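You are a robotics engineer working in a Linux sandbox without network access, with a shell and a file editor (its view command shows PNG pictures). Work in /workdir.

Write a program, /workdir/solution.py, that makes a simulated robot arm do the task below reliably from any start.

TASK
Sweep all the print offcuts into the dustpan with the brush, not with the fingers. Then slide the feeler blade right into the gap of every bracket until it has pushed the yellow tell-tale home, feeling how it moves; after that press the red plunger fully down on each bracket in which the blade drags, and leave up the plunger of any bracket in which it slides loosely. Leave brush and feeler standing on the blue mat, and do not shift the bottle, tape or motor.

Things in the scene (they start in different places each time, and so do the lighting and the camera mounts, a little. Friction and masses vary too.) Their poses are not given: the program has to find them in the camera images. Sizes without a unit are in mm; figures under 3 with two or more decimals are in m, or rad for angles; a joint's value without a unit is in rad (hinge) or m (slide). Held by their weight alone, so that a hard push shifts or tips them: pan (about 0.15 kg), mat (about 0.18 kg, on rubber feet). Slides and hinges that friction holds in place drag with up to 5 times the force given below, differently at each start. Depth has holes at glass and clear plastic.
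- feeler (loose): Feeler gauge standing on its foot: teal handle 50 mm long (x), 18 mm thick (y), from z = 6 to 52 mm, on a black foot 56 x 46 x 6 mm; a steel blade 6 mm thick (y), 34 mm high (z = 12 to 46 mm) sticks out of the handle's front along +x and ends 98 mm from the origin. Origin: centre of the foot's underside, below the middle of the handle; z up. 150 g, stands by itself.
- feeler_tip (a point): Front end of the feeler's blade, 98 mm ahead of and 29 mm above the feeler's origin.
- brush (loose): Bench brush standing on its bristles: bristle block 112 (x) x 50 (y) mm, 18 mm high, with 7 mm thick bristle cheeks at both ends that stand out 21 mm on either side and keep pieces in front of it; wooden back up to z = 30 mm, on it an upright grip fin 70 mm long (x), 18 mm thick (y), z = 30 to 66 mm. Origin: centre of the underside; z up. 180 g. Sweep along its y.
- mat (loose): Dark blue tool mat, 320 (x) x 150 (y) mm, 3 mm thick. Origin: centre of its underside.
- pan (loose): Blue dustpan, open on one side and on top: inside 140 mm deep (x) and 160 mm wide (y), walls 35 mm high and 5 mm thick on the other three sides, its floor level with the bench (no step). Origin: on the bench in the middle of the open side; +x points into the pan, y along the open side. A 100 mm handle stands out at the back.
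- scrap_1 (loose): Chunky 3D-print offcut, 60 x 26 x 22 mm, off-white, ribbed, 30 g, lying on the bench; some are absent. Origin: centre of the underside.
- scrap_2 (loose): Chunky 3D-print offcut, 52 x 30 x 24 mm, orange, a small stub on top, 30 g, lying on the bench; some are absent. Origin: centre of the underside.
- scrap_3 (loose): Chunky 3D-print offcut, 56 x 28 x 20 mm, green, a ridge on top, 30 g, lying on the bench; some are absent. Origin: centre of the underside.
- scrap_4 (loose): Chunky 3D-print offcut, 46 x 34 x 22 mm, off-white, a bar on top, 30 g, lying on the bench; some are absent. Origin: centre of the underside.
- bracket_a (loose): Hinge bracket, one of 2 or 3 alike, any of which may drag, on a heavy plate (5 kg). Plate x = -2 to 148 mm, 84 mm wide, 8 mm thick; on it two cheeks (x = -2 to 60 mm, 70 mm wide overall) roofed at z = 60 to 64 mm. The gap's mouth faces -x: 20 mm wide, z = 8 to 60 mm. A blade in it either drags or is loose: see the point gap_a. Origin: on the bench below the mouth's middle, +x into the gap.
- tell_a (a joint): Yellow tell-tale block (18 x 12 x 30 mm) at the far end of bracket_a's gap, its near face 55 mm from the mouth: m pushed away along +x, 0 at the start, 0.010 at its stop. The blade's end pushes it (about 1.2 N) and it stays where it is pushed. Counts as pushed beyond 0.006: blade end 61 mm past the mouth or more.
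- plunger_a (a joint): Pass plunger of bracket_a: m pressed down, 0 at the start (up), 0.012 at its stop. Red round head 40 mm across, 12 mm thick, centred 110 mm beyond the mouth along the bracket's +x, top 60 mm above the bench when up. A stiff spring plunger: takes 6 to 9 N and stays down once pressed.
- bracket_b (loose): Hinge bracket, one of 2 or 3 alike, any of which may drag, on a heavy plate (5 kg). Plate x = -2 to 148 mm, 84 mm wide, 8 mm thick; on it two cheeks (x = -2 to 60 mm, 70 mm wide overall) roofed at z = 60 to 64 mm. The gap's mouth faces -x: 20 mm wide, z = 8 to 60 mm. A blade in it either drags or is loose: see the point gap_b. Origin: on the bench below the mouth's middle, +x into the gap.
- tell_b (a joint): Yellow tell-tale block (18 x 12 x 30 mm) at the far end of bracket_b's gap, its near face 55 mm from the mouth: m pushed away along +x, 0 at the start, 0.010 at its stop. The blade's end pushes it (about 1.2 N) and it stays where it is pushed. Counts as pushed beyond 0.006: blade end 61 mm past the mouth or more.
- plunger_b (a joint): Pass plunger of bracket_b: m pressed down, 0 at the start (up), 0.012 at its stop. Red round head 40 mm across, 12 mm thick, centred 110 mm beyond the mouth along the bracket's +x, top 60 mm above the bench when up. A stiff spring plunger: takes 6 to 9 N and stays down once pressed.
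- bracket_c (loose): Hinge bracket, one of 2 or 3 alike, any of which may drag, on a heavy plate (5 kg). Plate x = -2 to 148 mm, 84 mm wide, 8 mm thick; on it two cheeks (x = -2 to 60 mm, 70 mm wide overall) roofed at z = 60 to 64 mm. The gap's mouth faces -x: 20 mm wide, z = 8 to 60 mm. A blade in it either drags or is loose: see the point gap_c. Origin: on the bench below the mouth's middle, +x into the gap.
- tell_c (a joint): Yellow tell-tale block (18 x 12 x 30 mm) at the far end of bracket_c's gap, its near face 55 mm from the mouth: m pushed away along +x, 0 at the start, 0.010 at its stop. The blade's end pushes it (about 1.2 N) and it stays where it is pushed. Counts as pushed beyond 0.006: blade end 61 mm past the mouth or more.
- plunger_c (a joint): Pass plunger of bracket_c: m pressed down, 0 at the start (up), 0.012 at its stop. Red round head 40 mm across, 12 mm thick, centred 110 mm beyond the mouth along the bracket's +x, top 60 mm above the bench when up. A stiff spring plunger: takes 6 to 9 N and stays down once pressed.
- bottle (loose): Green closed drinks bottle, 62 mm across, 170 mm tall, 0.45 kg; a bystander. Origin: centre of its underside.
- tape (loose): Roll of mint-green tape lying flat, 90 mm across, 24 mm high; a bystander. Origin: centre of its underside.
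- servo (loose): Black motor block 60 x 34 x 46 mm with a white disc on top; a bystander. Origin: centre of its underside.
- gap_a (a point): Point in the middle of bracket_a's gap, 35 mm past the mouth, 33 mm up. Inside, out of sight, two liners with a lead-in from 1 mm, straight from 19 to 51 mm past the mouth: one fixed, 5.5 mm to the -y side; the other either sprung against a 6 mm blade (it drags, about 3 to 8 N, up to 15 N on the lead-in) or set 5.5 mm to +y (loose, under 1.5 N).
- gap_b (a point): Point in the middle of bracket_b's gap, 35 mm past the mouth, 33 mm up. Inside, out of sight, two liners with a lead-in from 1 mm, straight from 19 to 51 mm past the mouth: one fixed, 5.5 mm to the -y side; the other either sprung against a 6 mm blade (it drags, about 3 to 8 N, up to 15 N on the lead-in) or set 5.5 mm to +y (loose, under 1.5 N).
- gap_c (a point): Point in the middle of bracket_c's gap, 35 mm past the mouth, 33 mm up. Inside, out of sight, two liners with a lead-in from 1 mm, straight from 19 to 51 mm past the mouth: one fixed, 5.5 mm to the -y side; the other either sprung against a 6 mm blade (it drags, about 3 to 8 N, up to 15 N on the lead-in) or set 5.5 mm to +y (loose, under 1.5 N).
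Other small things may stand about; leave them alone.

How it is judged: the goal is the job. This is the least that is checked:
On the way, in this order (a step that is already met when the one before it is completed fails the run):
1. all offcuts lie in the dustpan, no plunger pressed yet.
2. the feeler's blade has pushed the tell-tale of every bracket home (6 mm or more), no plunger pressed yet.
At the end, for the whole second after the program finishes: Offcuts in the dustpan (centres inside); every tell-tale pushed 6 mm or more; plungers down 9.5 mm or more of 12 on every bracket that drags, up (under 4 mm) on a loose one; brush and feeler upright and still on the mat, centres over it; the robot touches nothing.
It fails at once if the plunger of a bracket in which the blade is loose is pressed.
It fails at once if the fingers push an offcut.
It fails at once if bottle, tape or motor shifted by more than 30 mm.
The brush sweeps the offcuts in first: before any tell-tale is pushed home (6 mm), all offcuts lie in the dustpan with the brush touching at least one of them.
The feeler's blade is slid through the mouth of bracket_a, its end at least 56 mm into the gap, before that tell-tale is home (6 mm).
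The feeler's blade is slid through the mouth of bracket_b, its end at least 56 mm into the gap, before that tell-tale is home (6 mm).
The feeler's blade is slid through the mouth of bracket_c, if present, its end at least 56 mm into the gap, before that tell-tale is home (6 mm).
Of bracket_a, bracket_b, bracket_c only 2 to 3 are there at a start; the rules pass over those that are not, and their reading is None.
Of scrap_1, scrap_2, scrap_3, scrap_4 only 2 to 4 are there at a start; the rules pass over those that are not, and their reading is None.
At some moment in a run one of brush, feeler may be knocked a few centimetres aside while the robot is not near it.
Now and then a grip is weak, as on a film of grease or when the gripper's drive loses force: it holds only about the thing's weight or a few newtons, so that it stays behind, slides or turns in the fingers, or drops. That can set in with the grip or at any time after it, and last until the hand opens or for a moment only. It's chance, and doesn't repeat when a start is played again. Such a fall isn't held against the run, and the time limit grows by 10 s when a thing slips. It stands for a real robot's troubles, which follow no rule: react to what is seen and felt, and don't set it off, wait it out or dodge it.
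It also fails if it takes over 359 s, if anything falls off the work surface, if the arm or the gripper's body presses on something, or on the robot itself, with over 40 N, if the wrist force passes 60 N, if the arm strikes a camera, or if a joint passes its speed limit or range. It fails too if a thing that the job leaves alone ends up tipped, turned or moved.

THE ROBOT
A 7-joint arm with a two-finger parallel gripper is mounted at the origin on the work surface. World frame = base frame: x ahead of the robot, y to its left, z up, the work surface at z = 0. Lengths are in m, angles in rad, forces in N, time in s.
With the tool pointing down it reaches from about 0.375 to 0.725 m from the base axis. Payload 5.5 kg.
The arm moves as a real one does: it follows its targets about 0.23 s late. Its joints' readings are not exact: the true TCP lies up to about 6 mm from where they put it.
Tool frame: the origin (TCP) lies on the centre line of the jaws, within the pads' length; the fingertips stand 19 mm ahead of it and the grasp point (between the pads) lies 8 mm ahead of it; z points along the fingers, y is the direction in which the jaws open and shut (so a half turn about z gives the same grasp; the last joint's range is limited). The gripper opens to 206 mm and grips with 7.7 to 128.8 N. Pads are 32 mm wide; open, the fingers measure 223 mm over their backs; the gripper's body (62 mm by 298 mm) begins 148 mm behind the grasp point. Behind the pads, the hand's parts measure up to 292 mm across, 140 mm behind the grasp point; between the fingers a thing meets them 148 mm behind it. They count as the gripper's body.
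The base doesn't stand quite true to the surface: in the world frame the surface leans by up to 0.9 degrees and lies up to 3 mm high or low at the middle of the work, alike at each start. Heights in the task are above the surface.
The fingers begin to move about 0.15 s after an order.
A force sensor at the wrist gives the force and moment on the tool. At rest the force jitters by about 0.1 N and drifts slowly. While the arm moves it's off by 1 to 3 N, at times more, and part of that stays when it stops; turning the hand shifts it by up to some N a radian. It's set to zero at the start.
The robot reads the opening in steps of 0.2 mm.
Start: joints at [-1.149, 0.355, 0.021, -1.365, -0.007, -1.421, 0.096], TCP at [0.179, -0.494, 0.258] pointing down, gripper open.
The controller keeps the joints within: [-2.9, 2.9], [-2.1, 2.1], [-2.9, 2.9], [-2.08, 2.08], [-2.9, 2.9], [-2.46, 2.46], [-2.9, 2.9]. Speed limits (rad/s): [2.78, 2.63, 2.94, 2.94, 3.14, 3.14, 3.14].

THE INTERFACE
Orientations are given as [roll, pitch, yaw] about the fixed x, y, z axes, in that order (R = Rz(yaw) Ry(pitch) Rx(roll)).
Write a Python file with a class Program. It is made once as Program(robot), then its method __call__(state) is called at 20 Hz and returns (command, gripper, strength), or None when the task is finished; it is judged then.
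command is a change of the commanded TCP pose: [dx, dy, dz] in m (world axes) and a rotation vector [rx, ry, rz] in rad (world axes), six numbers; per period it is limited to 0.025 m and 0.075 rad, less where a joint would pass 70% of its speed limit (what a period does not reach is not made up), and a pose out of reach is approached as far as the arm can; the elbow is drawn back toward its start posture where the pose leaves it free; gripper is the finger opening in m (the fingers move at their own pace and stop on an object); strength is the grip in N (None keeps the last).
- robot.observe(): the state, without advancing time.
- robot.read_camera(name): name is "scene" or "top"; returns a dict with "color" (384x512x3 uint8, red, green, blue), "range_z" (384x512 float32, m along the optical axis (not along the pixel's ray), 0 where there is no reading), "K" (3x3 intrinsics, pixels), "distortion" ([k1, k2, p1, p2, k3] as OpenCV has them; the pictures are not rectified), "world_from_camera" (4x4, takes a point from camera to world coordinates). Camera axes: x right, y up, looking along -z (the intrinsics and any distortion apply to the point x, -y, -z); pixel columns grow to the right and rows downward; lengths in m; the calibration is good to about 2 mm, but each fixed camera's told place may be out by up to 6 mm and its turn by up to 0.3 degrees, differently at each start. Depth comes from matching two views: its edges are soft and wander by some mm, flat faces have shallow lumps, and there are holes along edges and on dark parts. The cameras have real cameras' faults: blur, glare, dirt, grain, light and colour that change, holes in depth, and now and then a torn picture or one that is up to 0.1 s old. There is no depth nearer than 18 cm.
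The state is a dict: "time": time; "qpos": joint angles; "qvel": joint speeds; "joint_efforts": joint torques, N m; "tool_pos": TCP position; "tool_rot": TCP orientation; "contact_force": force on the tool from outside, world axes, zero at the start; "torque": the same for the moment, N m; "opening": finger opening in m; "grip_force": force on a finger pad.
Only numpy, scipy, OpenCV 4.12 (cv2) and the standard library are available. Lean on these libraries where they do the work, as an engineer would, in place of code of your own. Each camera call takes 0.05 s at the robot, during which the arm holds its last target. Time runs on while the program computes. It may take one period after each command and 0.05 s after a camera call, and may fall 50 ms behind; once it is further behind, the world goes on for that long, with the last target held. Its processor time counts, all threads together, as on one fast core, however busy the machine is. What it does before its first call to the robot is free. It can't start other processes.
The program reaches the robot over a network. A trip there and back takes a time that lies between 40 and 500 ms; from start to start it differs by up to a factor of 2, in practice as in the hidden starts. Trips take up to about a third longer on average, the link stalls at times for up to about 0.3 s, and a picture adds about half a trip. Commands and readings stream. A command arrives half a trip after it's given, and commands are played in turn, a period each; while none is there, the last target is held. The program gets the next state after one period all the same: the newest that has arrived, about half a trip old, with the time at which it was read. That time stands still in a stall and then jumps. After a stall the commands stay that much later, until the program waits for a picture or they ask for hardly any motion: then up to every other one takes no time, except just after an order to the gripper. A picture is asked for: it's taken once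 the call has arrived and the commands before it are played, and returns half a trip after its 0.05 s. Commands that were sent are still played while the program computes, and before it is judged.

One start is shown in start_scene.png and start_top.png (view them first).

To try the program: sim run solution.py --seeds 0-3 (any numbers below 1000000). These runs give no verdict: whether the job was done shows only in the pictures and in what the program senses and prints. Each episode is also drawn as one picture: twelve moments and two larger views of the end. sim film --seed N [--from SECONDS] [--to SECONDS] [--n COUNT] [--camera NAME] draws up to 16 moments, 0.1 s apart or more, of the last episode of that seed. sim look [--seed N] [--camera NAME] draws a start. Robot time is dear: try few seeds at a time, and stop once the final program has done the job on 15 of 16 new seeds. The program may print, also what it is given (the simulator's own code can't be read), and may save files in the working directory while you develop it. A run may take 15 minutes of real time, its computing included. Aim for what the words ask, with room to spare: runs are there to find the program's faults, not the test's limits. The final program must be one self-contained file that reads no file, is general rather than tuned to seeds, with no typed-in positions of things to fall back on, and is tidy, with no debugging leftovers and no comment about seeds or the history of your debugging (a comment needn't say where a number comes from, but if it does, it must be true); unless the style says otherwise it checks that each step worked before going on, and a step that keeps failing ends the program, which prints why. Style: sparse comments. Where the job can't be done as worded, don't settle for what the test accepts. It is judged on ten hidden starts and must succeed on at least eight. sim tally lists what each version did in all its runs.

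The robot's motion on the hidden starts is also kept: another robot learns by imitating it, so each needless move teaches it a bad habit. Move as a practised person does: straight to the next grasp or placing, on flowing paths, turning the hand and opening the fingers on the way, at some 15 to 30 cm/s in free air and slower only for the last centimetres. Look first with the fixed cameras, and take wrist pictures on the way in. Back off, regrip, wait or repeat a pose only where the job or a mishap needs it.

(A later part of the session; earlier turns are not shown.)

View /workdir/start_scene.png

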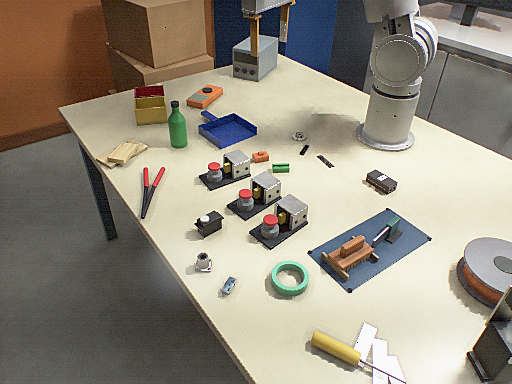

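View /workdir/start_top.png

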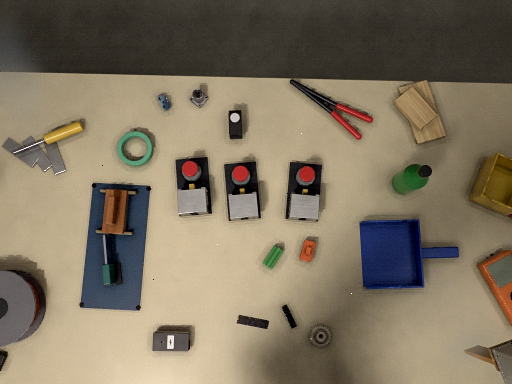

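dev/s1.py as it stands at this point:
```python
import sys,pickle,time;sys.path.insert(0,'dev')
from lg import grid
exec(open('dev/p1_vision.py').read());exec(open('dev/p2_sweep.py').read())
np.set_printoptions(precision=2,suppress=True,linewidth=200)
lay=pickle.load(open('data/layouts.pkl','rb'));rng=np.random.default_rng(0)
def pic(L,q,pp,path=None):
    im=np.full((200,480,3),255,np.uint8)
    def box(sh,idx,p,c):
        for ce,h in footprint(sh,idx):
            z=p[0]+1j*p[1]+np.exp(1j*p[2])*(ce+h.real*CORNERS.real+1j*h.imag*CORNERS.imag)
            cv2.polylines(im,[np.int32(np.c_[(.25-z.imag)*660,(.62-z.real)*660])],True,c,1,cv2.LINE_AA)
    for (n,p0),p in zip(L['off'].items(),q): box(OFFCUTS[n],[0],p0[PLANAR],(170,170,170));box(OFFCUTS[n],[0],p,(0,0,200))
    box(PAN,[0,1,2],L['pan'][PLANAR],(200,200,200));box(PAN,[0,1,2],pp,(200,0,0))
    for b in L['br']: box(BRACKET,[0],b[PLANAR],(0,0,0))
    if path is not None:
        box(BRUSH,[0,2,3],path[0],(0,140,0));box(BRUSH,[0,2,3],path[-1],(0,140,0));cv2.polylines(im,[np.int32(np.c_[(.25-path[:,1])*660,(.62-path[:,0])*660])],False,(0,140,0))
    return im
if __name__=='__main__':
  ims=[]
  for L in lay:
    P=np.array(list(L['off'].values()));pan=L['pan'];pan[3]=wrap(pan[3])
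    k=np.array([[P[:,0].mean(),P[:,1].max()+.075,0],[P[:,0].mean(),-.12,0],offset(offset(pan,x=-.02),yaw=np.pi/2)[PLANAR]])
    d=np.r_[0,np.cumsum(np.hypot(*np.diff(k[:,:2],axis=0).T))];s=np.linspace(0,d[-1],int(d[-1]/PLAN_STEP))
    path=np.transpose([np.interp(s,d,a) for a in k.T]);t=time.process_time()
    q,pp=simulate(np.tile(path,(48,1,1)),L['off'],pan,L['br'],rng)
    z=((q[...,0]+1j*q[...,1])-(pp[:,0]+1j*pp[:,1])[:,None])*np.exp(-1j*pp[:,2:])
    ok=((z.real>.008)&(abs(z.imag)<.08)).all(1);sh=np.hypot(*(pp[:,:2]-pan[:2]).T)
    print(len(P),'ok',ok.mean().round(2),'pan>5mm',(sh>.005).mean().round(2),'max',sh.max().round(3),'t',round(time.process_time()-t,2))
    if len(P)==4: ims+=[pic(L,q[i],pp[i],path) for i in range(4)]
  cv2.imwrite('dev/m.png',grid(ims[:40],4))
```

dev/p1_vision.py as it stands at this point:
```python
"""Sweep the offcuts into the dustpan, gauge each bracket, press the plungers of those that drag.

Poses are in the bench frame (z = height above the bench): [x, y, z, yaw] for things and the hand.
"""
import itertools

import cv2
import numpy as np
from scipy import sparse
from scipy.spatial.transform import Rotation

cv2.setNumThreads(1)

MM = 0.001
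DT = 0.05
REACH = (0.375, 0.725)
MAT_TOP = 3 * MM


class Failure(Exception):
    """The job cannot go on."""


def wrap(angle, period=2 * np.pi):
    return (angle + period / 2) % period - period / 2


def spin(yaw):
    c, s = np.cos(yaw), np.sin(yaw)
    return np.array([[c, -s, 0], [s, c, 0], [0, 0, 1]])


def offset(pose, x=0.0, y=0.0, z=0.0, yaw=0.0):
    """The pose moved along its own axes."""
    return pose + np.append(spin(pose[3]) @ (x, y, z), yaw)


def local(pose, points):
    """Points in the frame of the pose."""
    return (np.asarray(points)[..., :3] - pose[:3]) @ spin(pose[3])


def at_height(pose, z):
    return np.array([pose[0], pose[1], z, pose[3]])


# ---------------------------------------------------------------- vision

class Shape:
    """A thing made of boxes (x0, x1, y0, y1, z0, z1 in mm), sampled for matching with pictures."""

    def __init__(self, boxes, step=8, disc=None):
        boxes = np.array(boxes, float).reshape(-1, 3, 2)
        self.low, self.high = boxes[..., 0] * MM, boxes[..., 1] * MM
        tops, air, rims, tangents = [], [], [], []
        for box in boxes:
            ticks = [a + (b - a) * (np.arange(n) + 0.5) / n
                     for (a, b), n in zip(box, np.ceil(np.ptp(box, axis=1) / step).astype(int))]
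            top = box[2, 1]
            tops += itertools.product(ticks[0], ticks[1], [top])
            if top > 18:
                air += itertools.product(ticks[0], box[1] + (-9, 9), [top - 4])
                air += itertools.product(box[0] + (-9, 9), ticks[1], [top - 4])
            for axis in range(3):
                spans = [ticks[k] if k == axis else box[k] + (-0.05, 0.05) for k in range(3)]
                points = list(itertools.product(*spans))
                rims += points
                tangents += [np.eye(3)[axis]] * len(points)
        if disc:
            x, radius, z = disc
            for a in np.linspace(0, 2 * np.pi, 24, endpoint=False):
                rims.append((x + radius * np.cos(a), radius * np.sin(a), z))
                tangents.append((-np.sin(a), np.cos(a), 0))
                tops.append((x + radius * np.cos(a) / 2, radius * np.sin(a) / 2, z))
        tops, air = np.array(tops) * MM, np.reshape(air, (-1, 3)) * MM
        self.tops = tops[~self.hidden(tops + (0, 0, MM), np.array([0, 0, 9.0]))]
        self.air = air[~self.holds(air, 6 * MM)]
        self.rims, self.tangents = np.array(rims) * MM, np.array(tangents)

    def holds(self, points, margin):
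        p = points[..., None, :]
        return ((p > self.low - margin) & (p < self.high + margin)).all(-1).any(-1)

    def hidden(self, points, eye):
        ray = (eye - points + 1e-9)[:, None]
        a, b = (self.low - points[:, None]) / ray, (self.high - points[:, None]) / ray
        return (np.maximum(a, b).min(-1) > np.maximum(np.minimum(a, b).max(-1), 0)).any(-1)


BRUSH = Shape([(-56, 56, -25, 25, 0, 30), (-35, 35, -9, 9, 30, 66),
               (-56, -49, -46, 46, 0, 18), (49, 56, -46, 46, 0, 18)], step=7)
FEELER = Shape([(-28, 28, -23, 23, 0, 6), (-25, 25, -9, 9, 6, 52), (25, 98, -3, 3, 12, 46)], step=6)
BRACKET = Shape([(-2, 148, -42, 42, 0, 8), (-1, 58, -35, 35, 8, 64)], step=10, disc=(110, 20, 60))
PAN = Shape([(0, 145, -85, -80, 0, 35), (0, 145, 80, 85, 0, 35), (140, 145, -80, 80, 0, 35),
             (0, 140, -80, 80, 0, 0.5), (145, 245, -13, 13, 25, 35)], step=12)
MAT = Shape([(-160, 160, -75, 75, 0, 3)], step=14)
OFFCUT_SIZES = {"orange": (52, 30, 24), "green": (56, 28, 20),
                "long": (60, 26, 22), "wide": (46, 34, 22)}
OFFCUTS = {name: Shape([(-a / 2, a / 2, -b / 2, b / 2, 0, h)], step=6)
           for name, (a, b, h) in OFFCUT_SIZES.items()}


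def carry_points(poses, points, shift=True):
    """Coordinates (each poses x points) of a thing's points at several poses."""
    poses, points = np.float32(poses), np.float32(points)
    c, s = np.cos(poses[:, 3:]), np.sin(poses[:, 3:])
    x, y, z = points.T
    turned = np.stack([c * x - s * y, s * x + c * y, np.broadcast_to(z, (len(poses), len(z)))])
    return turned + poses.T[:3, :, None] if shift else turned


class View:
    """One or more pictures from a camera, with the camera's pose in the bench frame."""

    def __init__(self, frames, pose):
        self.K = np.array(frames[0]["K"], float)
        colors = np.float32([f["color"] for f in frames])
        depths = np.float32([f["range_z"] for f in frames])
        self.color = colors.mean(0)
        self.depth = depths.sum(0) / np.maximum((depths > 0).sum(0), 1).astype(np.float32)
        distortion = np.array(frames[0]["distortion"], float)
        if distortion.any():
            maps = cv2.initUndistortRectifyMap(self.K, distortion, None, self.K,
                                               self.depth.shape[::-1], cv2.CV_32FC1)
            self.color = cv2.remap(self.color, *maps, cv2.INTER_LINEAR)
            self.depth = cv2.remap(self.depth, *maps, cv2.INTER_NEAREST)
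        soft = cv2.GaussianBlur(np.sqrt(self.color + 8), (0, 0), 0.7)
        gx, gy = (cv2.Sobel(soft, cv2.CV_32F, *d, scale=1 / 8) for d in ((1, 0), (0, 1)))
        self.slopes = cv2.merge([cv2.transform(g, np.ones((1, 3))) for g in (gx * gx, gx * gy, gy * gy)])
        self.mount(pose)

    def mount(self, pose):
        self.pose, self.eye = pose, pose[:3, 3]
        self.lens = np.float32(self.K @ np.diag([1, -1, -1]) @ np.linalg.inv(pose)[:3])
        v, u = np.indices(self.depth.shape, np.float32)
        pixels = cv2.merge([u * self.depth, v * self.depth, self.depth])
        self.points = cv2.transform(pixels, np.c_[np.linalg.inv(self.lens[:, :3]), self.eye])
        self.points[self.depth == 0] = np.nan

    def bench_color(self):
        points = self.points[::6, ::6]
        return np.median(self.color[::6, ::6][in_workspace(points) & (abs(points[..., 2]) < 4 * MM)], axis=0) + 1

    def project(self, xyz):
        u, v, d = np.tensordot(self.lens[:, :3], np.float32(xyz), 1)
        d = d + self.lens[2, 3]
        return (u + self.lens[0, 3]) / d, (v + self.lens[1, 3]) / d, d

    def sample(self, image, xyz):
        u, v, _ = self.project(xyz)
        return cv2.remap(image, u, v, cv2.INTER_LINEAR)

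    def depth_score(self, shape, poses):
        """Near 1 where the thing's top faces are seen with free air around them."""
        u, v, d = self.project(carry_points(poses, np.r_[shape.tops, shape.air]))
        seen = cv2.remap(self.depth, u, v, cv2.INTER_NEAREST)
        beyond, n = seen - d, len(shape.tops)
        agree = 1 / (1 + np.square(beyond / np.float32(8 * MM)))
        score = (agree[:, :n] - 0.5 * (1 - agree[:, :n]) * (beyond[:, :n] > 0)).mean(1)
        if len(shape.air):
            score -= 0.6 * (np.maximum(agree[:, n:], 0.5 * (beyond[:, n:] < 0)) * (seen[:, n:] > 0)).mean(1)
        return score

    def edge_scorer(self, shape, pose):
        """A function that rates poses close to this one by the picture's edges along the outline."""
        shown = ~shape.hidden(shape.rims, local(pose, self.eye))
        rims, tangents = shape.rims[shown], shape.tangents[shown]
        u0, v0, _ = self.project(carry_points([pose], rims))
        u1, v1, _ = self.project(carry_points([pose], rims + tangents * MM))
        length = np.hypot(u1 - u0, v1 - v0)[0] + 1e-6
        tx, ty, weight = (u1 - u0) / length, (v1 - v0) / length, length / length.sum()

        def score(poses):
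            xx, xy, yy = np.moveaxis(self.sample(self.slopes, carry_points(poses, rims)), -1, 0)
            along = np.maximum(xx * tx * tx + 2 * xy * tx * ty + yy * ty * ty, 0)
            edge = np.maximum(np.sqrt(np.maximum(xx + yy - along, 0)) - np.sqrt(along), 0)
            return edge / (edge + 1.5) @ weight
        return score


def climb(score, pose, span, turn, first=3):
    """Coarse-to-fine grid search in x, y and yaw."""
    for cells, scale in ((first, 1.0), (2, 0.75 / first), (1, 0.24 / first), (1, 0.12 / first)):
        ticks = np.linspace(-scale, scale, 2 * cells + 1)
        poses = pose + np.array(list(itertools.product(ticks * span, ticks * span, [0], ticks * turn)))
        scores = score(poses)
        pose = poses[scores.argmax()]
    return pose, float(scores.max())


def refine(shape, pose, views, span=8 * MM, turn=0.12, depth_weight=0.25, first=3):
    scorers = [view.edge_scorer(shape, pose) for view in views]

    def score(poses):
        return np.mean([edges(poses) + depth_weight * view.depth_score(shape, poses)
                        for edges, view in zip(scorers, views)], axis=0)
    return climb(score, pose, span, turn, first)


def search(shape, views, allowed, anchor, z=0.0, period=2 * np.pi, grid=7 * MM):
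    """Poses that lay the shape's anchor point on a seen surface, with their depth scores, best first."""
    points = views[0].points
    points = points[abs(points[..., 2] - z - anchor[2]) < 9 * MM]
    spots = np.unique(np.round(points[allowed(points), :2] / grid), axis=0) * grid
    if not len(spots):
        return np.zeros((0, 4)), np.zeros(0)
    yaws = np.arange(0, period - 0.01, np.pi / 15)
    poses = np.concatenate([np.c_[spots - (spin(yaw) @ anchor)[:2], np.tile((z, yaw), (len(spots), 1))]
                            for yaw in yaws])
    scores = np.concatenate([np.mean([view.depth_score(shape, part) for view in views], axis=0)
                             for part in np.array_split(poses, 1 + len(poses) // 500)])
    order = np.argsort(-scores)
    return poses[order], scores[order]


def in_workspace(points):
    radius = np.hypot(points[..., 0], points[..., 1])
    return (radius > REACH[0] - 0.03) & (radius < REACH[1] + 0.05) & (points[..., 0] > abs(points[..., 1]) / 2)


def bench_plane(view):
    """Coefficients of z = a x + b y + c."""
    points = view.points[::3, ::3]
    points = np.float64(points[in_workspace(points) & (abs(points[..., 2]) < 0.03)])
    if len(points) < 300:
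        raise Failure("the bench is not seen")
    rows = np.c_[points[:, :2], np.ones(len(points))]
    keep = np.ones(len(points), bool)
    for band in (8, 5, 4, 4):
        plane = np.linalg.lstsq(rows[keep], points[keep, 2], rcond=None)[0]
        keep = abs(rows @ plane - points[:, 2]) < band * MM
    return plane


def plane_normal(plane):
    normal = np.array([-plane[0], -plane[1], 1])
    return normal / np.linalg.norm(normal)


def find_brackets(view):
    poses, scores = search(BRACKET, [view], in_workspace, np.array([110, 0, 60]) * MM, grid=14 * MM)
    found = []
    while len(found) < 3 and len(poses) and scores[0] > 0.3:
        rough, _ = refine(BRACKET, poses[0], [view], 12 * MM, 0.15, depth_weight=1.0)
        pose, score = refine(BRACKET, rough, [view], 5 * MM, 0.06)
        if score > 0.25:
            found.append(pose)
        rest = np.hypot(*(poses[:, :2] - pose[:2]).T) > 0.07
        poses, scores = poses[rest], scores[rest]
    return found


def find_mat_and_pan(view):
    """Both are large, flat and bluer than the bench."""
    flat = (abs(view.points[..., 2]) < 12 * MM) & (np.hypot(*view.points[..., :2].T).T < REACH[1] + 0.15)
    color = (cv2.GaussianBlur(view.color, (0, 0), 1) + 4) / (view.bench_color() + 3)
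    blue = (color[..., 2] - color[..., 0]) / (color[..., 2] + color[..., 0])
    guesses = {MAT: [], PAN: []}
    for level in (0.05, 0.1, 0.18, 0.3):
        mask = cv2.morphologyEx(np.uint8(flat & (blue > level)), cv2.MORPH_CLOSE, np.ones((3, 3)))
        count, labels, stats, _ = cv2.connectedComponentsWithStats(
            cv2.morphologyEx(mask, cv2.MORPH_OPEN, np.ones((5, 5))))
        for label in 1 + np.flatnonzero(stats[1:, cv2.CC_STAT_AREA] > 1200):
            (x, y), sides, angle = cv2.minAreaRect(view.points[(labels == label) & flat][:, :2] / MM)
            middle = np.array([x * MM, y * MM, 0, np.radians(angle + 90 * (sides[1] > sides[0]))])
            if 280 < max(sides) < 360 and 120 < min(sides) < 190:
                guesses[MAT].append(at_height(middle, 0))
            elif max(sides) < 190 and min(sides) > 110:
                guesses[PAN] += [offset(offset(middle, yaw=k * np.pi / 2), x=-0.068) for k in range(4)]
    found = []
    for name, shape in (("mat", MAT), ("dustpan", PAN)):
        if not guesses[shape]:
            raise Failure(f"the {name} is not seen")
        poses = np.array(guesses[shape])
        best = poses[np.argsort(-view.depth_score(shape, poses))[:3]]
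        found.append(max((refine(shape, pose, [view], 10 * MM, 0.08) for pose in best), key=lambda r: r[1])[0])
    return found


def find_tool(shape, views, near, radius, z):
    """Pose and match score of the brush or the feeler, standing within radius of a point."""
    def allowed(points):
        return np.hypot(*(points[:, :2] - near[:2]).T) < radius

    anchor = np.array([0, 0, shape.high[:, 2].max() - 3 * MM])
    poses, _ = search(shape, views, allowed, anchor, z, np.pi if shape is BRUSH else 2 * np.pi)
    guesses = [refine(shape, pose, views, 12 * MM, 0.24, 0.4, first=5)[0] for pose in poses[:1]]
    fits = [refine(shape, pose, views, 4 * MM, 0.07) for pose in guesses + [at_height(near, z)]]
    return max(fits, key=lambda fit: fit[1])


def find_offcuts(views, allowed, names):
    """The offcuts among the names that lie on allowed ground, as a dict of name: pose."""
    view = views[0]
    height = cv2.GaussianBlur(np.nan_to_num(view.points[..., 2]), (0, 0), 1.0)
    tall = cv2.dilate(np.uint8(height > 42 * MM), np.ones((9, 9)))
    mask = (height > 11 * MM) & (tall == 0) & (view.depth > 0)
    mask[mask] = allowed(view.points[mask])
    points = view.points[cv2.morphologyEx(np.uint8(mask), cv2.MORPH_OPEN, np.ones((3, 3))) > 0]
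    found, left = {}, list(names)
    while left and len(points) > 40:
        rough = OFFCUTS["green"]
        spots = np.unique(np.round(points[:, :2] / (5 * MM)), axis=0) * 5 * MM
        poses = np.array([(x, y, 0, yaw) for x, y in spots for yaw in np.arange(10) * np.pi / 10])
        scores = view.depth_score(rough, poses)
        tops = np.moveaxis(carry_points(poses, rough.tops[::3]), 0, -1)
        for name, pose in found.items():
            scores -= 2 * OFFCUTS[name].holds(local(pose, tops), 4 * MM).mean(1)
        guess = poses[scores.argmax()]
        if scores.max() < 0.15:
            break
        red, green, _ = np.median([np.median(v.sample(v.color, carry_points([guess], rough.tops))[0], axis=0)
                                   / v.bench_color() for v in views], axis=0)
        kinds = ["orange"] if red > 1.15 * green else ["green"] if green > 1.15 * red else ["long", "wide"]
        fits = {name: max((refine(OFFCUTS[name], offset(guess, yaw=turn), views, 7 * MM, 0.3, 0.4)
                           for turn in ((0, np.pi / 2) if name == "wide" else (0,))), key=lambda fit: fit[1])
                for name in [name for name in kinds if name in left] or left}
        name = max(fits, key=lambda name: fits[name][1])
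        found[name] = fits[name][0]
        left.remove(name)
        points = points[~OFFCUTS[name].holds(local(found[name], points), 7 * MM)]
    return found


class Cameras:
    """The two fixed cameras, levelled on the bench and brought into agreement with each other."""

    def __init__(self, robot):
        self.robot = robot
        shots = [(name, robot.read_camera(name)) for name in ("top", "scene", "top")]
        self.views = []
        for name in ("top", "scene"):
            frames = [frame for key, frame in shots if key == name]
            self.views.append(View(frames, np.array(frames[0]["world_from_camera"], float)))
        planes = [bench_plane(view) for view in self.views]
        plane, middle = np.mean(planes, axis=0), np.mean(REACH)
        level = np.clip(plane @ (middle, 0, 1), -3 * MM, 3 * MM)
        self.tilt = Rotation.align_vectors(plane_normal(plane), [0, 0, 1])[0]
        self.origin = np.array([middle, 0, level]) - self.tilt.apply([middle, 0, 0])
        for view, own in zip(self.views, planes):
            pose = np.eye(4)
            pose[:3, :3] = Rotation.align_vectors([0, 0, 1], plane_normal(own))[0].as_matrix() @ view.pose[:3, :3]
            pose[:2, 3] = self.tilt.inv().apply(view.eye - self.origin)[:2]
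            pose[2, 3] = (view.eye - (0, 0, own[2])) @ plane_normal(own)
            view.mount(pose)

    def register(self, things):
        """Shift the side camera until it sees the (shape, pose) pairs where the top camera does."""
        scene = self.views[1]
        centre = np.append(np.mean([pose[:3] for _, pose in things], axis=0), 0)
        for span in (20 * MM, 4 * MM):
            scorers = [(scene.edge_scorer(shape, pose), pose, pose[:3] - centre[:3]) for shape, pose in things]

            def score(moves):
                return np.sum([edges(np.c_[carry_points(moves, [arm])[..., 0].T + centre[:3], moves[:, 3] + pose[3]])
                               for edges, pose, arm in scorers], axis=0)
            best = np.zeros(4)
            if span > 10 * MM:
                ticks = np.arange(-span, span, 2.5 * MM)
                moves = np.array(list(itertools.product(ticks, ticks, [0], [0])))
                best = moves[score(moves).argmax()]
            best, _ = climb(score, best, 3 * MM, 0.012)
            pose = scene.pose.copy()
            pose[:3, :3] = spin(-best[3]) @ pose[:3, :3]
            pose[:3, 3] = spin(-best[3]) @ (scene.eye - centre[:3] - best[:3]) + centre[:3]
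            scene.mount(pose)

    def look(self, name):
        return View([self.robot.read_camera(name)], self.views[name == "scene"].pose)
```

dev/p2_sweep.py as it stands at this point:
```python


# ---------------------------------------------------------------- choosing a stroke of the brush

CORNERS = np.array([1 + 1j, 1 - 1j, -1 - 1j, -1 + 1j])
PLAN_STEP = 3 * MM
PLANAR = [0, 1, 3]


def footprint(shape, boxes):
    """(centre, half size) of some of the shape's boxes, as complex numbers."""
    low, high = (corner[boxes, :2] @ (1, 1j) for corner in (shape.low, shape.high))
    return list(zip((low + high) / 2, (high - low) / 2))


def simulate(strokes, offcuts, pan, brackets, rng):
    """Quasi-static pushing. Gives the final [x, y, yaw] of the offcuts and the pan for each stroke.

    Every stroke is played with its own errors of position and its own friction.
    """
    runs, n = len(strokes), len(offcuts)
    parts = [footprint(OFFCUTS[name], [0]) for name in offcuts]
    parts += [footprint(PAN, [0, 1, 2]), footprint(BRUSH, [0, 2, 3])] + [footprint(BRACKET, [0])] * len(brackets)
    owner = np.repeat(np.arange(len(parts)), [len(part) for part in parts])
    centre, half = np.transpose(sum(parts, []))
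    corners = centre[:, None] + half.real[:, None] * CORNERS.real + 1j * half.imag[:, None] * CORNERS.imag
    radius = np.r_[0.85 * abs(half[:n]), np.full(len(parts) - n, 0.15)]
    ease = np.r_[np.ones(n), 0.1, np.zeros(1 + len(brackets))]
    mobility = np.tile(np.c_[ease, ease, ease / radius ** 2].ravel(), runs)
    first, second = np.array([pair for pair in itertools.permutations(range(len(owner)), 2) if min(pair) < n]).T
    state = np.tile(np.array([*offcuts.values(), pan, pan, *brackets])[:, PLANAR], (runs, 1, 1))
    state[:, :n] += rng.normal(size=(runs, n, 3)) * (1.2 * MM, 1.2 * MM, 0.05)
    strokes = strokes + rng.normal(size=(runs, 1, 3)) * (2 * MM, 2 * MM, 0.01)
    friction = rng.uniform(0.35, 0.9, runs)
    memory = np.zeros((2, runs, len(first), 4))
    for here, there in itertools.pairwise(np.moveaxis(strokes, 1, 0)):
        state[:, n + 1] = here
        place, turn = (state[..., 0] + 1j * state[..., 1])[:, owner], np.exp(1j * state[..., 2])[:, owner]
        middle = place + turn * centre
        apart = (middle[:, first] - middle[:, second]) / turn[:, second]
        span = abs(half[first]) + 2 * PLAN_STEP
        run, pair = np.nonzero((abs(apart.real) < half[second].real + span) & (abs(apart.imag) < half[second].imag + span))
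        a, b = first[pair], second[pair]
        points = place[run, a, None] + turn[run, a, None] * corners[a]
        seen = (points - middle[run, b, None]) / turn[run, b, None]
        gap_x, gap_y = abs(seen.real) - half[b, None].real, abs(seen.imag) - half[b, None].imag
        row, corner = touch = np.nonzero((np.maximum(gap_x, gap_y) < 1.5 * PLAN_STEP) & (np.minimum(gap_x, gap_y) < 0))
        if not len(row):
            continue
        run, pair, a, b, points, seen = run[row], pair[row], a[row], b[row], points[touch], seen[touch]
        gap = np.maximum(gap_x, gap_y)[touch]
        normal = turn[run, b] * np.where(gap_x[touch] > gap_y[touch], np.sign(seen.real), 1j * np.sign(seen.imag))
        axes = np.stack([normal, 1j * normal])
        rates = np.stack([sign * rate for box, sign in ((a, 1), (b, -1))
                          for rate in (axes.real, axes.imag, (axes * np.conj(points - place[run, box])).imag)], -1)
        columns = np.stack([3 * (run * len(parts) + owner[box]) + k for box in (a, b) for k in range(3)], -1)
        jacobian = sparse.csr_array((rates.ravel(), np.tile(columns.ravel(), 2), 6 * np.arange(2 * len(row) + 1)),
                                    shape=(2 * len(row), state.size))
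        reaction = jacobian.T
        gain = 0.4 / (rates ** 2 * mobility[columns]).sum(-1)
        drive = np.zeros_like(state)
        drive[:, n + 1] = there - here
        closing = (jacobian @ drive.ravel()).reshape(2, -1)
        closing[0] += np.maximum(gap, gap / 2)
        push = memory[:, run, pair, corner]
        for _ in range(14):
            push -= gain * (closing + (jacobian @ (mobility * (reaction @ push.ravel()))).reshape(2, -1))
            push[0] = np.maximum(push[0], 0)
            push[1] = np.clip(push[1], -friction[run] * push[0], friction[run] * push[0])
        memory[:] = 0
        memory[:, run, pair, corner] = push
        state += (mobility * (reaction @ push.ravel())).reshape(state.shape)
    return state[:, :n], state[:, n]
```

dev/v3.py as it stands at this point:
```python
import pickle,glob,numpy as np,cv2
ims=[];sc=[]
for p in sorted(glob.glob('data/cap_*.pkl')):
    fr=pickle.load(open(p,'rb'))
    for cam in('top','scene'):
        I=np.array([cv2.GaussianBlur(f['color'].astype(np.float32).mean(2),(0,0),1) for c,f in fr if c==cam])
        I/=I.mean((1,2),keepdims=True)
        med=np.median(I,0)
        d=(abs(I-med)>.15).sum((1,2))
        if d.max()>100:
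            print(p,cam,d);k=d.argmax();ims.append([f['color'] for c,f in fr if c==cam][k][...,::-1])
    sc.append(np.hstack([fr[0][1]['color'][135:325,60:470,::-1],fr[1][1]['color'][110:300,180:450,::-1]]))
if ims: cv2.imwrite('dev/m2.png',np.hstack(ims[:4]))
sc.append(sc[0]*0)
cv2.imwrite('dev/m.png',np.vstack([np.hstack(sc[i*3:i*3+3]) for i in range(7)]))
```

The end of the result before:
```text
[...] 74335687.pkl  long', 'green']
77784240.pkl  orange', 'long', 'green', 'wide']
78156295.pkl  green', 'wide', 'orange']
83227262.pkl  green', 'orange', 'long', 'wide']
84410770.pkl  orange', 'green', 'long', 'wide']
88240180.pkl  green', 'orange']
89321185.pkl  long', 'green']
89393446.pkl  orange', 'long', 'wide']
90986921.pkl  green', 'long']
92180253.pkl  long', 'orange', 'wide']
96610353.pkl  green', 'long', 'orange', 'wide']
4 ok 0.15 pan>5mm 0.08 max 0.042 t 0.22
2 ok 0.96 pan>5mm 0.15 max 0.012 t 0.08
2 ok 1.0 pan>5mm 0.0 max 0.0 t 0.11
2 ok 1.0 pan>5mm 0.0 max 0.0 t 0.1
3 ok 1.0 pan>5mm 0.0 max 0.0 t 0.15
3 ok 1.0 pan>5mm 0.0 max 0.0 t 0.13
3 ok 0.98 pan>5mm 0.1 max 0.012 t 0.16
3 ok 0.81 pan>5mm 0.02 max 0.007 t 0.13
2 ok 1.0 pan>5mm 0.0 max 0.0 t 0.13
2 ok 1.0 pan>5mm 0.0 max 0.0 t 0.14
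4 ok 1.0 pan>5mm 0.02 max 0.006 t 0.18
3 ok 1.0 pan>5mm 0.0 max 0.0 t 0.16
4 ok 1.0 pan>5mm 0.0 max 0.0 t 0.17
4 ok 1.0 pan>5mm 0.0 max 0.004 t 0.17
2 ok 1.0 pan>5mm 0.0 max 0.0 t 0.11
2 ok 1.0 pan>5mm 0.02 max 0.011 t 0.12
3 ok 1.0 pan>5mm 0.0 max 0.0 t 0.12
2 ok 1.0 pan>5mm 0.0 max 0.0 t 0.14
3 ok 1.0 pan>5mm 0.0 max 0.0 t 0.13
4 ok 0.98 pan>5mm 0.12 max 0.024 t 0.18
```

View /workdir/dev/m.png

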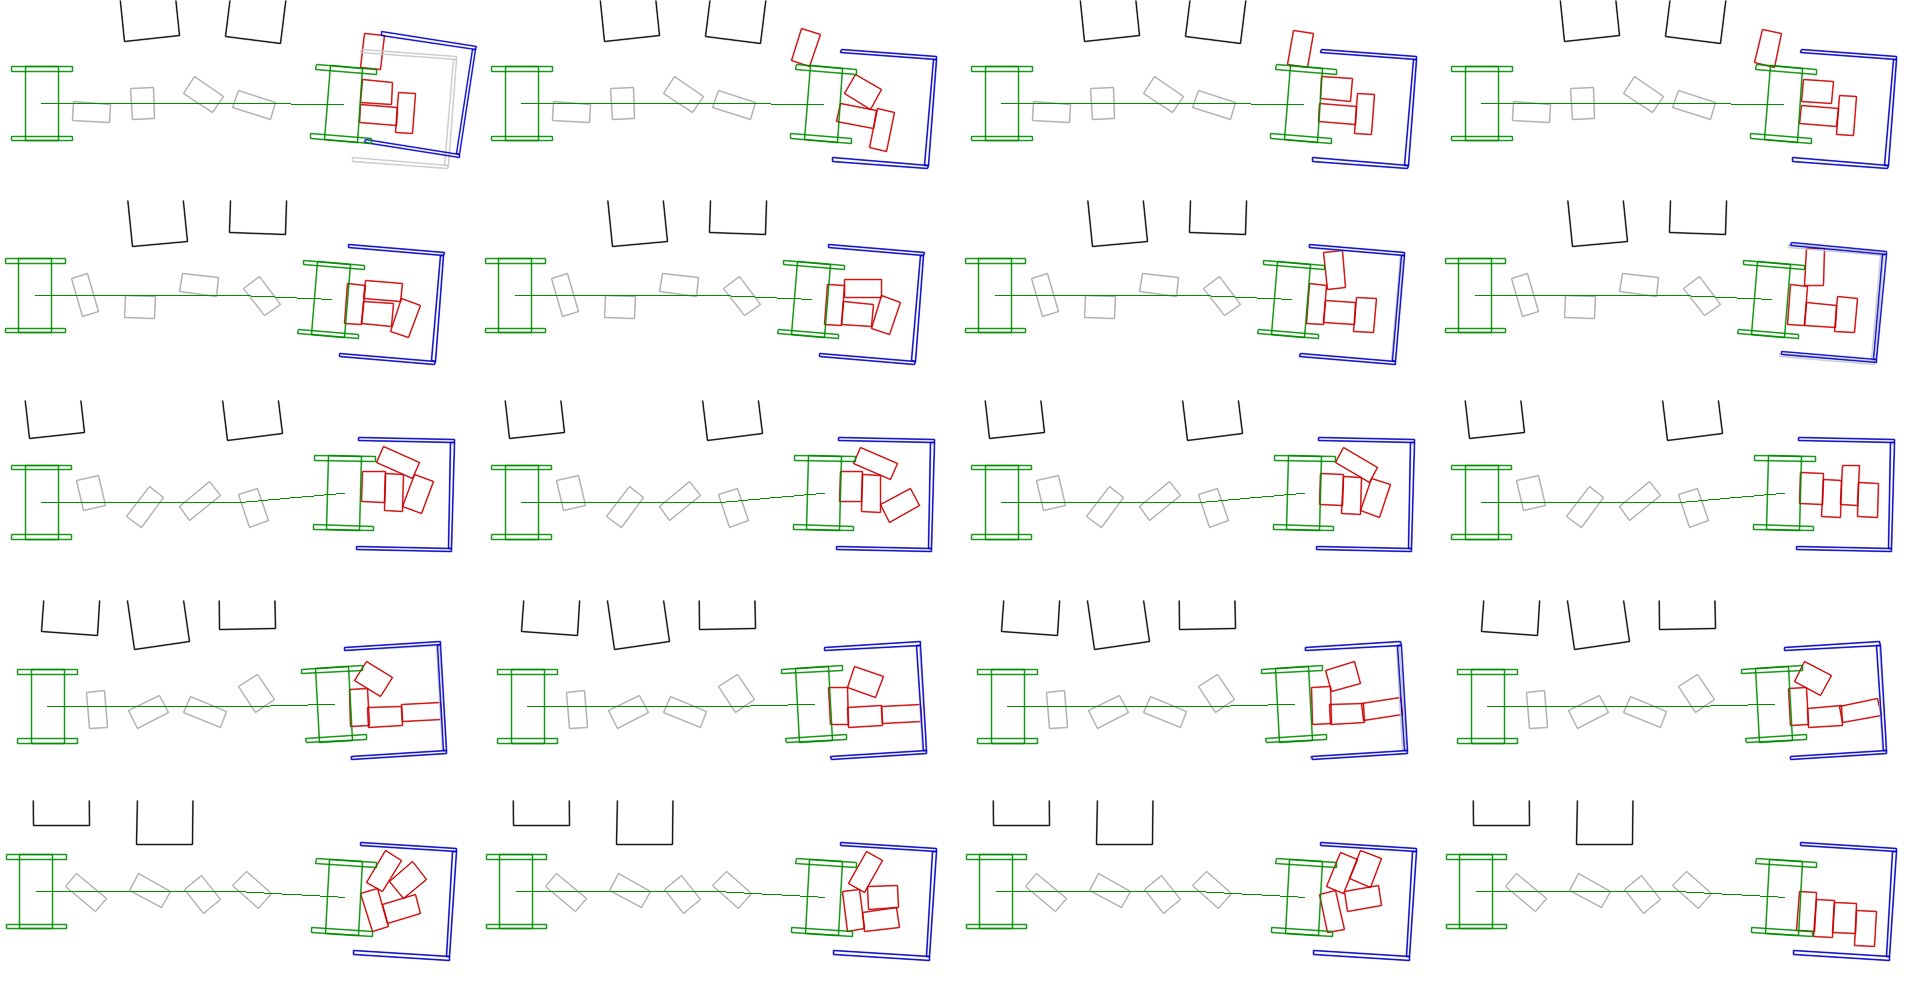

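```bash
cd /workdir; python3 - <<'E'
s=open('dev/p1_vision.py').read()
s=s.replace('''class Failure(Exception):
    """The job cannot go on."""
''','''class Failure(Exception):
    """The job cannot go on."""


class Mishap(Exception):
    """The tool is not in the hand as it should be and has to be picked up afresh."""
''')
s=s.replace('''        self.rims, self.tangents = np.array(rims) * MM, np.array(tangents)
''','''        self.rims, self.tangents = np.array(rims) * MM, np.array(tangents)
        self.outline = np.unique(self.rims.round(3) * (1, 1, 0), axis=0)
''')
s=s.replace('''    def hidden(self''','''    def covers(self, points, margin):
        p = points[..., None, :2]
        return ((p > self.low[:, :2] - margin) & (p < self.high[:, :2] + margin)).all(-1).any(-1)

    def hidden(self''')
s=s.replace('''    def holds(self, points, margin):
        p = points[..., None, :]
        return ((p > self.low - margin) & (p < self.high + margin)).all(-1).any(-1)

    def covers(self, points, margin):
        p = points[..., None, :2]
        return ((p > self.low[:, :2] - margin) & (p < self.high[:, :2] + margin)).all(-1).any(-1)
''','''    def holds(self, points, margin, axes=3):
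        """Which points lie within the margin of the shape; with axes=2, as seen from above."""
        p = points[..., None, :axes]
        return ((p > self.low[:, :axes] - margin) & (p < self.high[:, :axes] + margin)).all(-1).any(-1)
''')
s=s.replace('''BRACKET = Shape''','''BLADE = Shape([(25, 98, -3, 3, 12, 46)], step=3)
BRACKET = Shape''')
s=s.replace('''PAN = Shape([(0, 145, -85, -80, 0, 35), (0, 145, 80, 85, 0, 35), (140, 145, -80, 80, 0, 35),
             (0, 140, -80, 80, 0, 0.5), (145, 245, -13, 13, 25, 35)], step=12)''','''PAN_SIDES = [(0, 145, -85, -80, 0, 35), (0, 145, 80, 85, 0, 35), (140, 145, -80, 80, 0, 35),
             (145, 245, -13, 13, 25, 35)]
PAN = Shape(PAN_SIDES + [(0, 140, -80, 80, 0, 0.5)], step=12)
PAN_WALLS = Shape(PAN_SIDES, step=4)''')
a=s.index("def search(");b=s.index("def in_workspace")
s=s[:a]+'''def search(shape, views, points, anchor, yaws, z=0.0, grid=7 * MM):
    """Poses that put the shape's anchor on one of the points, and their depth scores, best first."""
    points = points[abs(points[..., 2] - z - anchor[2]) < 10 * MM]
    spots = np.unique(np.round(points[:, :2] / grid), axis=0) * grid
    if not len(spots):
        return np.zeros((0, 4)), np.zeros(0)
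    poses = np.concatenate([np.c_[spots - (spin(yaw) @ anchor)[:2], np.tile((z, yaw), (len(spots), 1))]
                            for yaw in yaws])
    scores = np.concatenate([np.mean([view.depth_score(shape, part) for view in views], axis=0)
                             for part in np.array_split(poses, 1 + len(poses) // 100)])
    order = np.argsort(-scores)
    return poses[order], scores[order]


'''+s[b:]
s=s.replace("search(BRACKET, [view], in_workspace, np.array([110, 0, 60]) * MM, grid=14 * MM)","search(BRACKET, [view], view.points[in_workspace(view.points)], np.array([110, 0, 60]) * MM,\n                           np.arange(-15, 15) * np.pi / 15, grid=14 * MM)")
a=s.index("def find_tool(");b=s.index("def find_offcuts")
s=s[:a]+'''def find_tool(shape, views, near, radius, swing):
    """Pose of the upright brush or feeler within radius and swing of a pose, or None."""
    seeds = []
    for view in views:
        around = np.hypot(view.points[..., 0] - near[0], view.points[..., 1] - near[1]) < radius
        red, green, _ = (cv2.blur(view.color, (3, 3))[around] / view.bench_color()).T
        seeds.append(view.points[around][red > green if shape is BRUSH else green > 1.08 * red])
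    anchor = np.array([0, 0, shape.high[:, 2].max() - 4 * MM])
    poses, _ = search(shape, views, np.concatenate(seeds), anchor, near[3] + np.arange(-swing, swing, 0.2), near[2])
    guesses = [refine(shape, pose, views, 12 * MM, 0.24, 0.4, first=5)[0] for pose in poses[:1]]
    pose, _ = max((refine(shape, pose, views, 4 * MM, 0.07) for pose in guesses + [near]), key=lambda fit: fit[1])
    return pose if max(view.depth_score(shape, [pose])[0] for view in views) > 0.15 else None


def tell_tale_start(view, bracket):
    """How far past the mouth the yellow begins, or None if the picture doesn't show it."""
    depths = np.arange(48, 82, 0.5) * MM
    side = np.copysign(6 * MM, local(bracket, view.eye)[1])
    face = [(depth, side, z * MM) for depth in depths for z in range(26, 46, 2)]
    color = view.sample(view.color, carry_points([bracket], face)).reshape(len(depths), -1, 3).mean(1)
    red, green, blue = (color / view.bench_color()).T
    yellow = np.minimum(red, green) - blue
    floor = yellow[:8].mean()
    if yellow.max() - floor < 0.06:
        return None
    return depths[np.argmax(yellow > floor + 0.4 * (yellow.max() - floor))]


def raised(view):
    """Points of low things that stand on the bench, and points of taller ones."""
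    height = cv2.GaussianBlur(np.nan_to_num(view.points[..., 2]), (0, 0), 1.0)
    tall = cv2.dilate(np.uint8(height > 42 * MM), np.ones((9, 9))) > 0
    solid = cv2.morphologyEx(np.uint8((height > 11 * MM) & (view.depth > 0)), cv2.MORPH_OPEN, np.ones((3, 3))) > 0
    return view.points[solid & ~tall], view.points[solid & tall]


def apart_from(things, points, margin):
    for shape, pose in things:
        points = points[~shape.holds(local(pose, points), margin, axes=2)]
    return points


'''+s[b:]
a=s.index("def find_offcuts");b=s.index("    found, left = {}")
s=s[:a]+'''def find_offcuts(views, points, names):
    """The offcuts among the names that account for the raised points, as a dict of name: pose."""
'''+s[b:]
s=s.replace("points = points[~OFFCUTS[name].holds(local(found[name], points), 7 * MM)]","points = apart_from([(OFFCUTS[name], found[name])], points, 7 * MM)")
open('dev/p1_vision.py','w').write(s)

s=open('dev/p2_sweep.py').read()
s=s.replace('''def footprint(''','''class Floorplan:
    """Distance to the nearest obstacle, seen from above."""
    CELL, HALF = 2 * MM, 450

    def __init__(self, things, clutter):
        free = np.ones((2 * self.HALF, self.HALF), np.uint8)
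        points = [carry_points([pose], shape.outline)[:, 0].T for shape, pose in things]
        free[self.cells(np.concatenate(points + [clutter]).T)] = 0
        self.distance = cv2.distanceTransform(free, cv2.DIST_L2, 5) * self.CELL

    def cells(self, xyz):
        return (np.clip(np.rint(xyz[1] / self.CELL).astype(int) + self.HALF, 0, 2 * self.HALF - 1),
                np.clip(np.rint(xyz[0] / self.CELL).astype(int), 0, self.HALF - 1))

    def clearance(self, shape, poses):
        return self.distance[self.cells(carry_points(poses, shape.outline))].min(1)


def length(knots):
    return np.hypot(*np.diff(knots, axis=0).T[:2]).sum()


def resample(knots, count):
    way = np.r_[0, np.cumsum(np.hypot(*np.diff(knots, axis=0).T[:2]) + 1e-9)]
    return np.transpose([np.interp(np.linspace(0, way[-1], count), way, axis) for axis in np.transpose(knots)])


def footprint(''')
s+='''

def in_pan(pan, pose):
    depth, side, _ = local(pan, pose)
    return 6 * MM < depth < 140 * MM and abs(side) < 80 * MM


def stroke_costs(strokes, repeats, offcuts, pan, brackets, rng):
    """About 1 for each offcut left outside, more if it is hard to get at; a shifted pan counts too."""
    steps = int(max(map(length, strokes)) / PLAN_STEP) + 2
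    paths = np.repeat([resample(stroke, steps)[:, PLANAR] for stroke in strokes], repeats, axis=0)
    pieces, pans = simulate(paths, offcuts, pan, brackets, rng)
    place = (pieces[..., :2] - pans[:, None, :2]) @ (1, 1j) * np.exp(-1j * pans[:, 2:])
    depth, side = place.real / MM, abs(place.imag) / MM
    inside = (depth > 8) & (depth < 140) & (side < 80)
    astray = np.maximum(side - 25, 0) / 60 * (1 + np.maximum(depth + 80, 0) / 50)
    cost = np.where(inside, np.maximum(22 - depth, 0) / 100, 1 + astray).sum(1)
    cost += np.hypot(*(pans[:, :2] - pan[:2]).T) / (40 * MM) + abs(pans[:, 2] - pan[3]) * 3
    return cost.reshape(-1, repeats).mean(1)


def draft_stroke(offcuts, pan, spread, rng):
    """Four brush poses: from behind an offcut into the pan or, now and then, just toward its front."""
    outside = [name for name, pose in offcuts.items() if not in_pan(pan, pose)]
    places = np.array([offcuts[name] for name in outside])
    aside = spread > 1 and rng.random() < 0.4
    name = rng.choice(outside) if aside else outside[local(pan, places)[:, 0].argmin()]
    piece = offcuts[name]
    way = (offset(pan, x=-rng.uniform(0.06, 0.2)) if aside else offset(pan, x=0.2)) - piece
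    heading = np.arctan2(way[1], way[0]) + rng.normal() * (0.6 if aside else 0.05 * spread ** 2)
    ahead = np.array([piece[0], piece[1], 0, heading])
    back = local(ahead, carry_points([piece], OFFCUTS[name].outline)[:, 0].T)[:, 0].min()
    lane = 0 if aside else np.clip(local(ahead, places)[:, 1].mean(), -0.02, 0.02)
    start = offset(ahead, x=back - 40 * MM, y=lane + rng.normal() * 10 * MM * spread)
    if aside:
        knots = np.linspace(start, offset(start, x=rng.uniform(0.05, 0.18)), 4)
    else:
        end = offset(pan, x=rng.uniform(-18, -8 + 6 * spread) * MM, y=rng.normal() * 5 * MM * spread)
        end[3] = heading + wrap(pan[3] - heading) + rng.normal() * 0.03 * spread
        knots = np.linspace(start, end, 4)
        knots[1:3] = [offset(knot, y=rng.normal() * 10 * MM * spread, yaw=rng.normal() * 0.04 * spread)
                      for knot in knots[1:3]]
    knots[:, 3] += wrap(knots[:, 3].mean() + np.pi / 2, np.pi) - knots[:, 3].mean()
    return knots


def plan_stroke(offcuts, pan, brackets, floorplan, rng):
    """The plainest stroke found that gets the offcuts in whatever the small errors are."""
    pieces = Floorplan([(OFFCUTS[name], pose) for name, pose in offcuts.items()], np.zeros((0, 3)))

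    def possible(stroke):
        radius = np.hypot(stroke[:, 0], stroke[:, 1])
        return (REACH[0] + 0.01 < radius.min() and radius.max() < REACH[1]
                and pieces.clearance(BRUSH, stroke[:1])[0] > 7 * MM
                and not BRUSH.holds(local(stroke[0], list(offcuts.values())), 0, axes=2).any()
                and floorplan.clearance(BRUSH, resample(stroke, 60)).min() > 8 * MM)

    best, lowest = None, np.inf
    for spread, count in ((0.5, 12), (1.0, 30), (1.5, 50), (2.0, 50), (3.0, 50)):
        drafts = (draft_stroke(offcuts, pan, spread, rng) for _ in range(12 * count))
        strokes = np.array(list(itertools.islice(filter(possible, drafts), count)))
        if not len(strokes):
            continue
        strokes = strokes[np.argsort(stroke_costs(strokes, 3, offcuts, pan, brackets, rng))[:4]]
        costs = stroke_costs(strokes, 20, offcuts, pan, brackets, rng)
        if costs.min() < lowest:
            best, lowest = strokes[costs.argmin()], costs.min()
        if lowest < 0.06 * spread + 0.03:
            break
    if best is None:
        raise Failure("there is no room for the brush behind the offcuts")
    return best
'''
open('dev/p2_sweep.py','w').write(s)
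E
cat > dev/s2.py <<'E'
import sys,pickle,time;sys.path.insert(0,'dev')
__name__='x';exec(open('dev/s1.py').read())
N=int(sys.argv[1]);ims=[];stats=[]
rng=np.random.default_rng(int(sys.argv[2]))
for it in range(N):
    L=dict(lay[it%20]);pan=L['pan'].copy();pan[3]=wrap(pan[3]);L['pan']=pan
    if len(sys.argv)>3:
        L['off']={'long':offset(pan,x=.05,y=.0,yaw=1.4),'green':offset(pan,x=.02,yaw=1.5)}
        while 1:
            p=offset(pan,x=rng.uniform(-.15,.0),y=rng.uniform(-.11,.11),yaw=rng.uniform(0,3))
            if Floorplan([(BRACKET,b) for b in L['br']]+[(PAN_WALLS,pan)]+[(OFFCUTS[n],q) for n,q in L['off'].items()],np.zeros((0,3))).clearance(OFFCUTS['orange'],[p])[0]>.003:break
        L['off']['orange']=p
    elif it>=20:
        L['off']={n:np.array([rng.uniform(.445,.49),y+rng.uniform(-.008,.008),0,rng.uniform(0,np.pi)]) for n,y in zip(rng.permutation(list(OFFCUTS)),(.11,.03,-.055,-.135))}
    for k in range(5):
        fp=Floorplan([(BRACKET,b) for b in L['br']]+[(PAN_WALLS,L['pan']),(FEELER,L['feeler'])],np.zeros((0,3)))
        t=time.process_time()
        try: s=plan_stroke(L['off'],L['pan'],L['br'],fp,rng)
        except Failure as e: print(e);k=9;break
        t=time.process_time()-t
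        c=stroke_costs([s],40,L['off'],L['pan'],L['br'],rng)[0]
        path=resample(s,int(length(s)/PLAN_STEP))[:,PLANAR];q,pp=simulate(path[None],L['off'],L['pan'],L['br'],rng)
        print(it,k,len(L['off']),'cost',round(c,2),'t',round(t,2))
        if t>1 or k: ims.append(cv2.putText(pic(L,q[0],pp[0],path),f'{it}.{k}',(5,190),0,.6,(0,0,0)))
        L['off']={n:np.array([p[0],p[1],0,p[2]]) for n,p in zip(L['off'],q[0])};L['pan']=np.array([*pp[0][:2],0,pp[0][2]])
        if all(in_pan(L['pan'],p) for p in L['off'].values()):break
    stats.append(k)
print(np.bincount(stats));cv2.imwrite('dev/m.png' if len(sys.argv)==3 else 'dev/m2.png',grid(ims[:36],4))
E
python3 dev/s2.py 50 1 | paste - - - - & python3 dev/s2.py 20 2 stray > /tmp/s.txt; wait; paste - - - - < /tmp/s.txt
```

View /workdir/dev/m2.png

```text
0 0 4 cost 0.08 t 0.79	1 0 2 cost 0.04 t 0.2	2 0 2 cost 0.0 t 0.3	3 0 2 cost 0.0 t 0.24
4 0 3 cost 0.0 t 0.44	5 0 3 cost 0.0 t 0.35	6 0 3 cost 0.04 t 0.41	7 0 3 cost 0.01 t 0.33
8 0 2 cost 0.0 t 0.29	9 0 2 cost 0.05 t 0.39	10 0 4 cost 0.0 t 0.49	11 0 3 cost 0.0 t 0.28
12 0 4 cost 0.0 t 0.35	13 0 4 cost 0.1 t 0.64	14 0 2 cost 0.0 t 0.22	15 0 2 cost 0.0 t 0.29
16 0 3 cost 0.0 t 0.29	17 0 2 cost 0.0 t 0.38	18 0 3 cost 0.0 t 0.36	19 0 4 cost 0.05 t 0.97
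20 0 4 cost 0.28 t 0.32	20 1 4 cost 0.02 t 1.32	21 0 4 cost 0.22 t 2.28	22 0 4 cost 0.01 t 0.38
23 0 4 cost 0.0 t 0.96	24 0 4 cost 0.0 t 0.42	25 0 4 cost 0.11 t 0.95	26 0 4 cost 0.32 t 3.32
27 0 4 cost 0.2 t 2.31	28 0 4 cost 1.3 t 3.22	29 0 4 cost 0.05 t 1.12	30 0 4 cost 0.13 t 1.6
31 0 4 cost 0.38 t 0.81	32 0 4 cost 0.0 t 0.31	33 0 4 cost 0.21 t 1.77	34 0 4 cost 0.0 t 2.46
35 0 4 cost 0.05 t 2.32	36 0 4 cost 0.03 t 1.96	37 0 4 cost 0.43 t 3.51	38 0 4 cost 0.08 t 1.45
39 0 4 cost 0.01 t 0.42	40 0 4 cost 0.08 t 1.74	41 0 4 cost 0.01 t 0.36	42 0 4 cost 0.08 t 2.77
43 0 4 cost 0.0 t 0.3	44 0 4 cost 0.0 t 0.3	45 0 4 cost 0.0 t 0.34	46 0 4 cost 0.0 t 1.95
47 0 4 cost 0.02 t 0.43	48 0 4 cost 0.14 t 0.67	there is no room for the brush behind the offcuts	49 0 4 cost 0.01 t 1.71
[48  1  0  0  0  0  0  0  0  1]			
0 0 3 cost 0.0 t 0.15	1 0 3 cost 0.0 t 0.11	2 0 3 cost 0.0 t 0.65	3 0 3 cost 0.0 t 0.12
4 0 3 cost 0.01 t 1.1	5 0 3 cost 0.0 t 0.13	6 0 3 cost 0.0 t 1.06	7 0 3 cost 0.0 t 0.1
there is no room for the brush behind the offcuts	9 0 3 cost 0.0 t 0.09	10 0 3 cost 0.0 t 0.18	11 0 3 cost 0.0 t 0.17
12 0 3 cost 0.0 t 0.86	13 0 3 cost 0.0 t 0.28	14 0 3 cost 0.0 t 1.26	15 0 3 cost 0.0 t 0.41
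16 0 3 cost 0.0 t 0.14	17 0 3 cost 0.0 t 0.44	18 0 3 cost 0.0 t 0.12	19 0 3 cost 0.0 t 0.17
[19  0  0  0  0  0  0  0  0  1]
```

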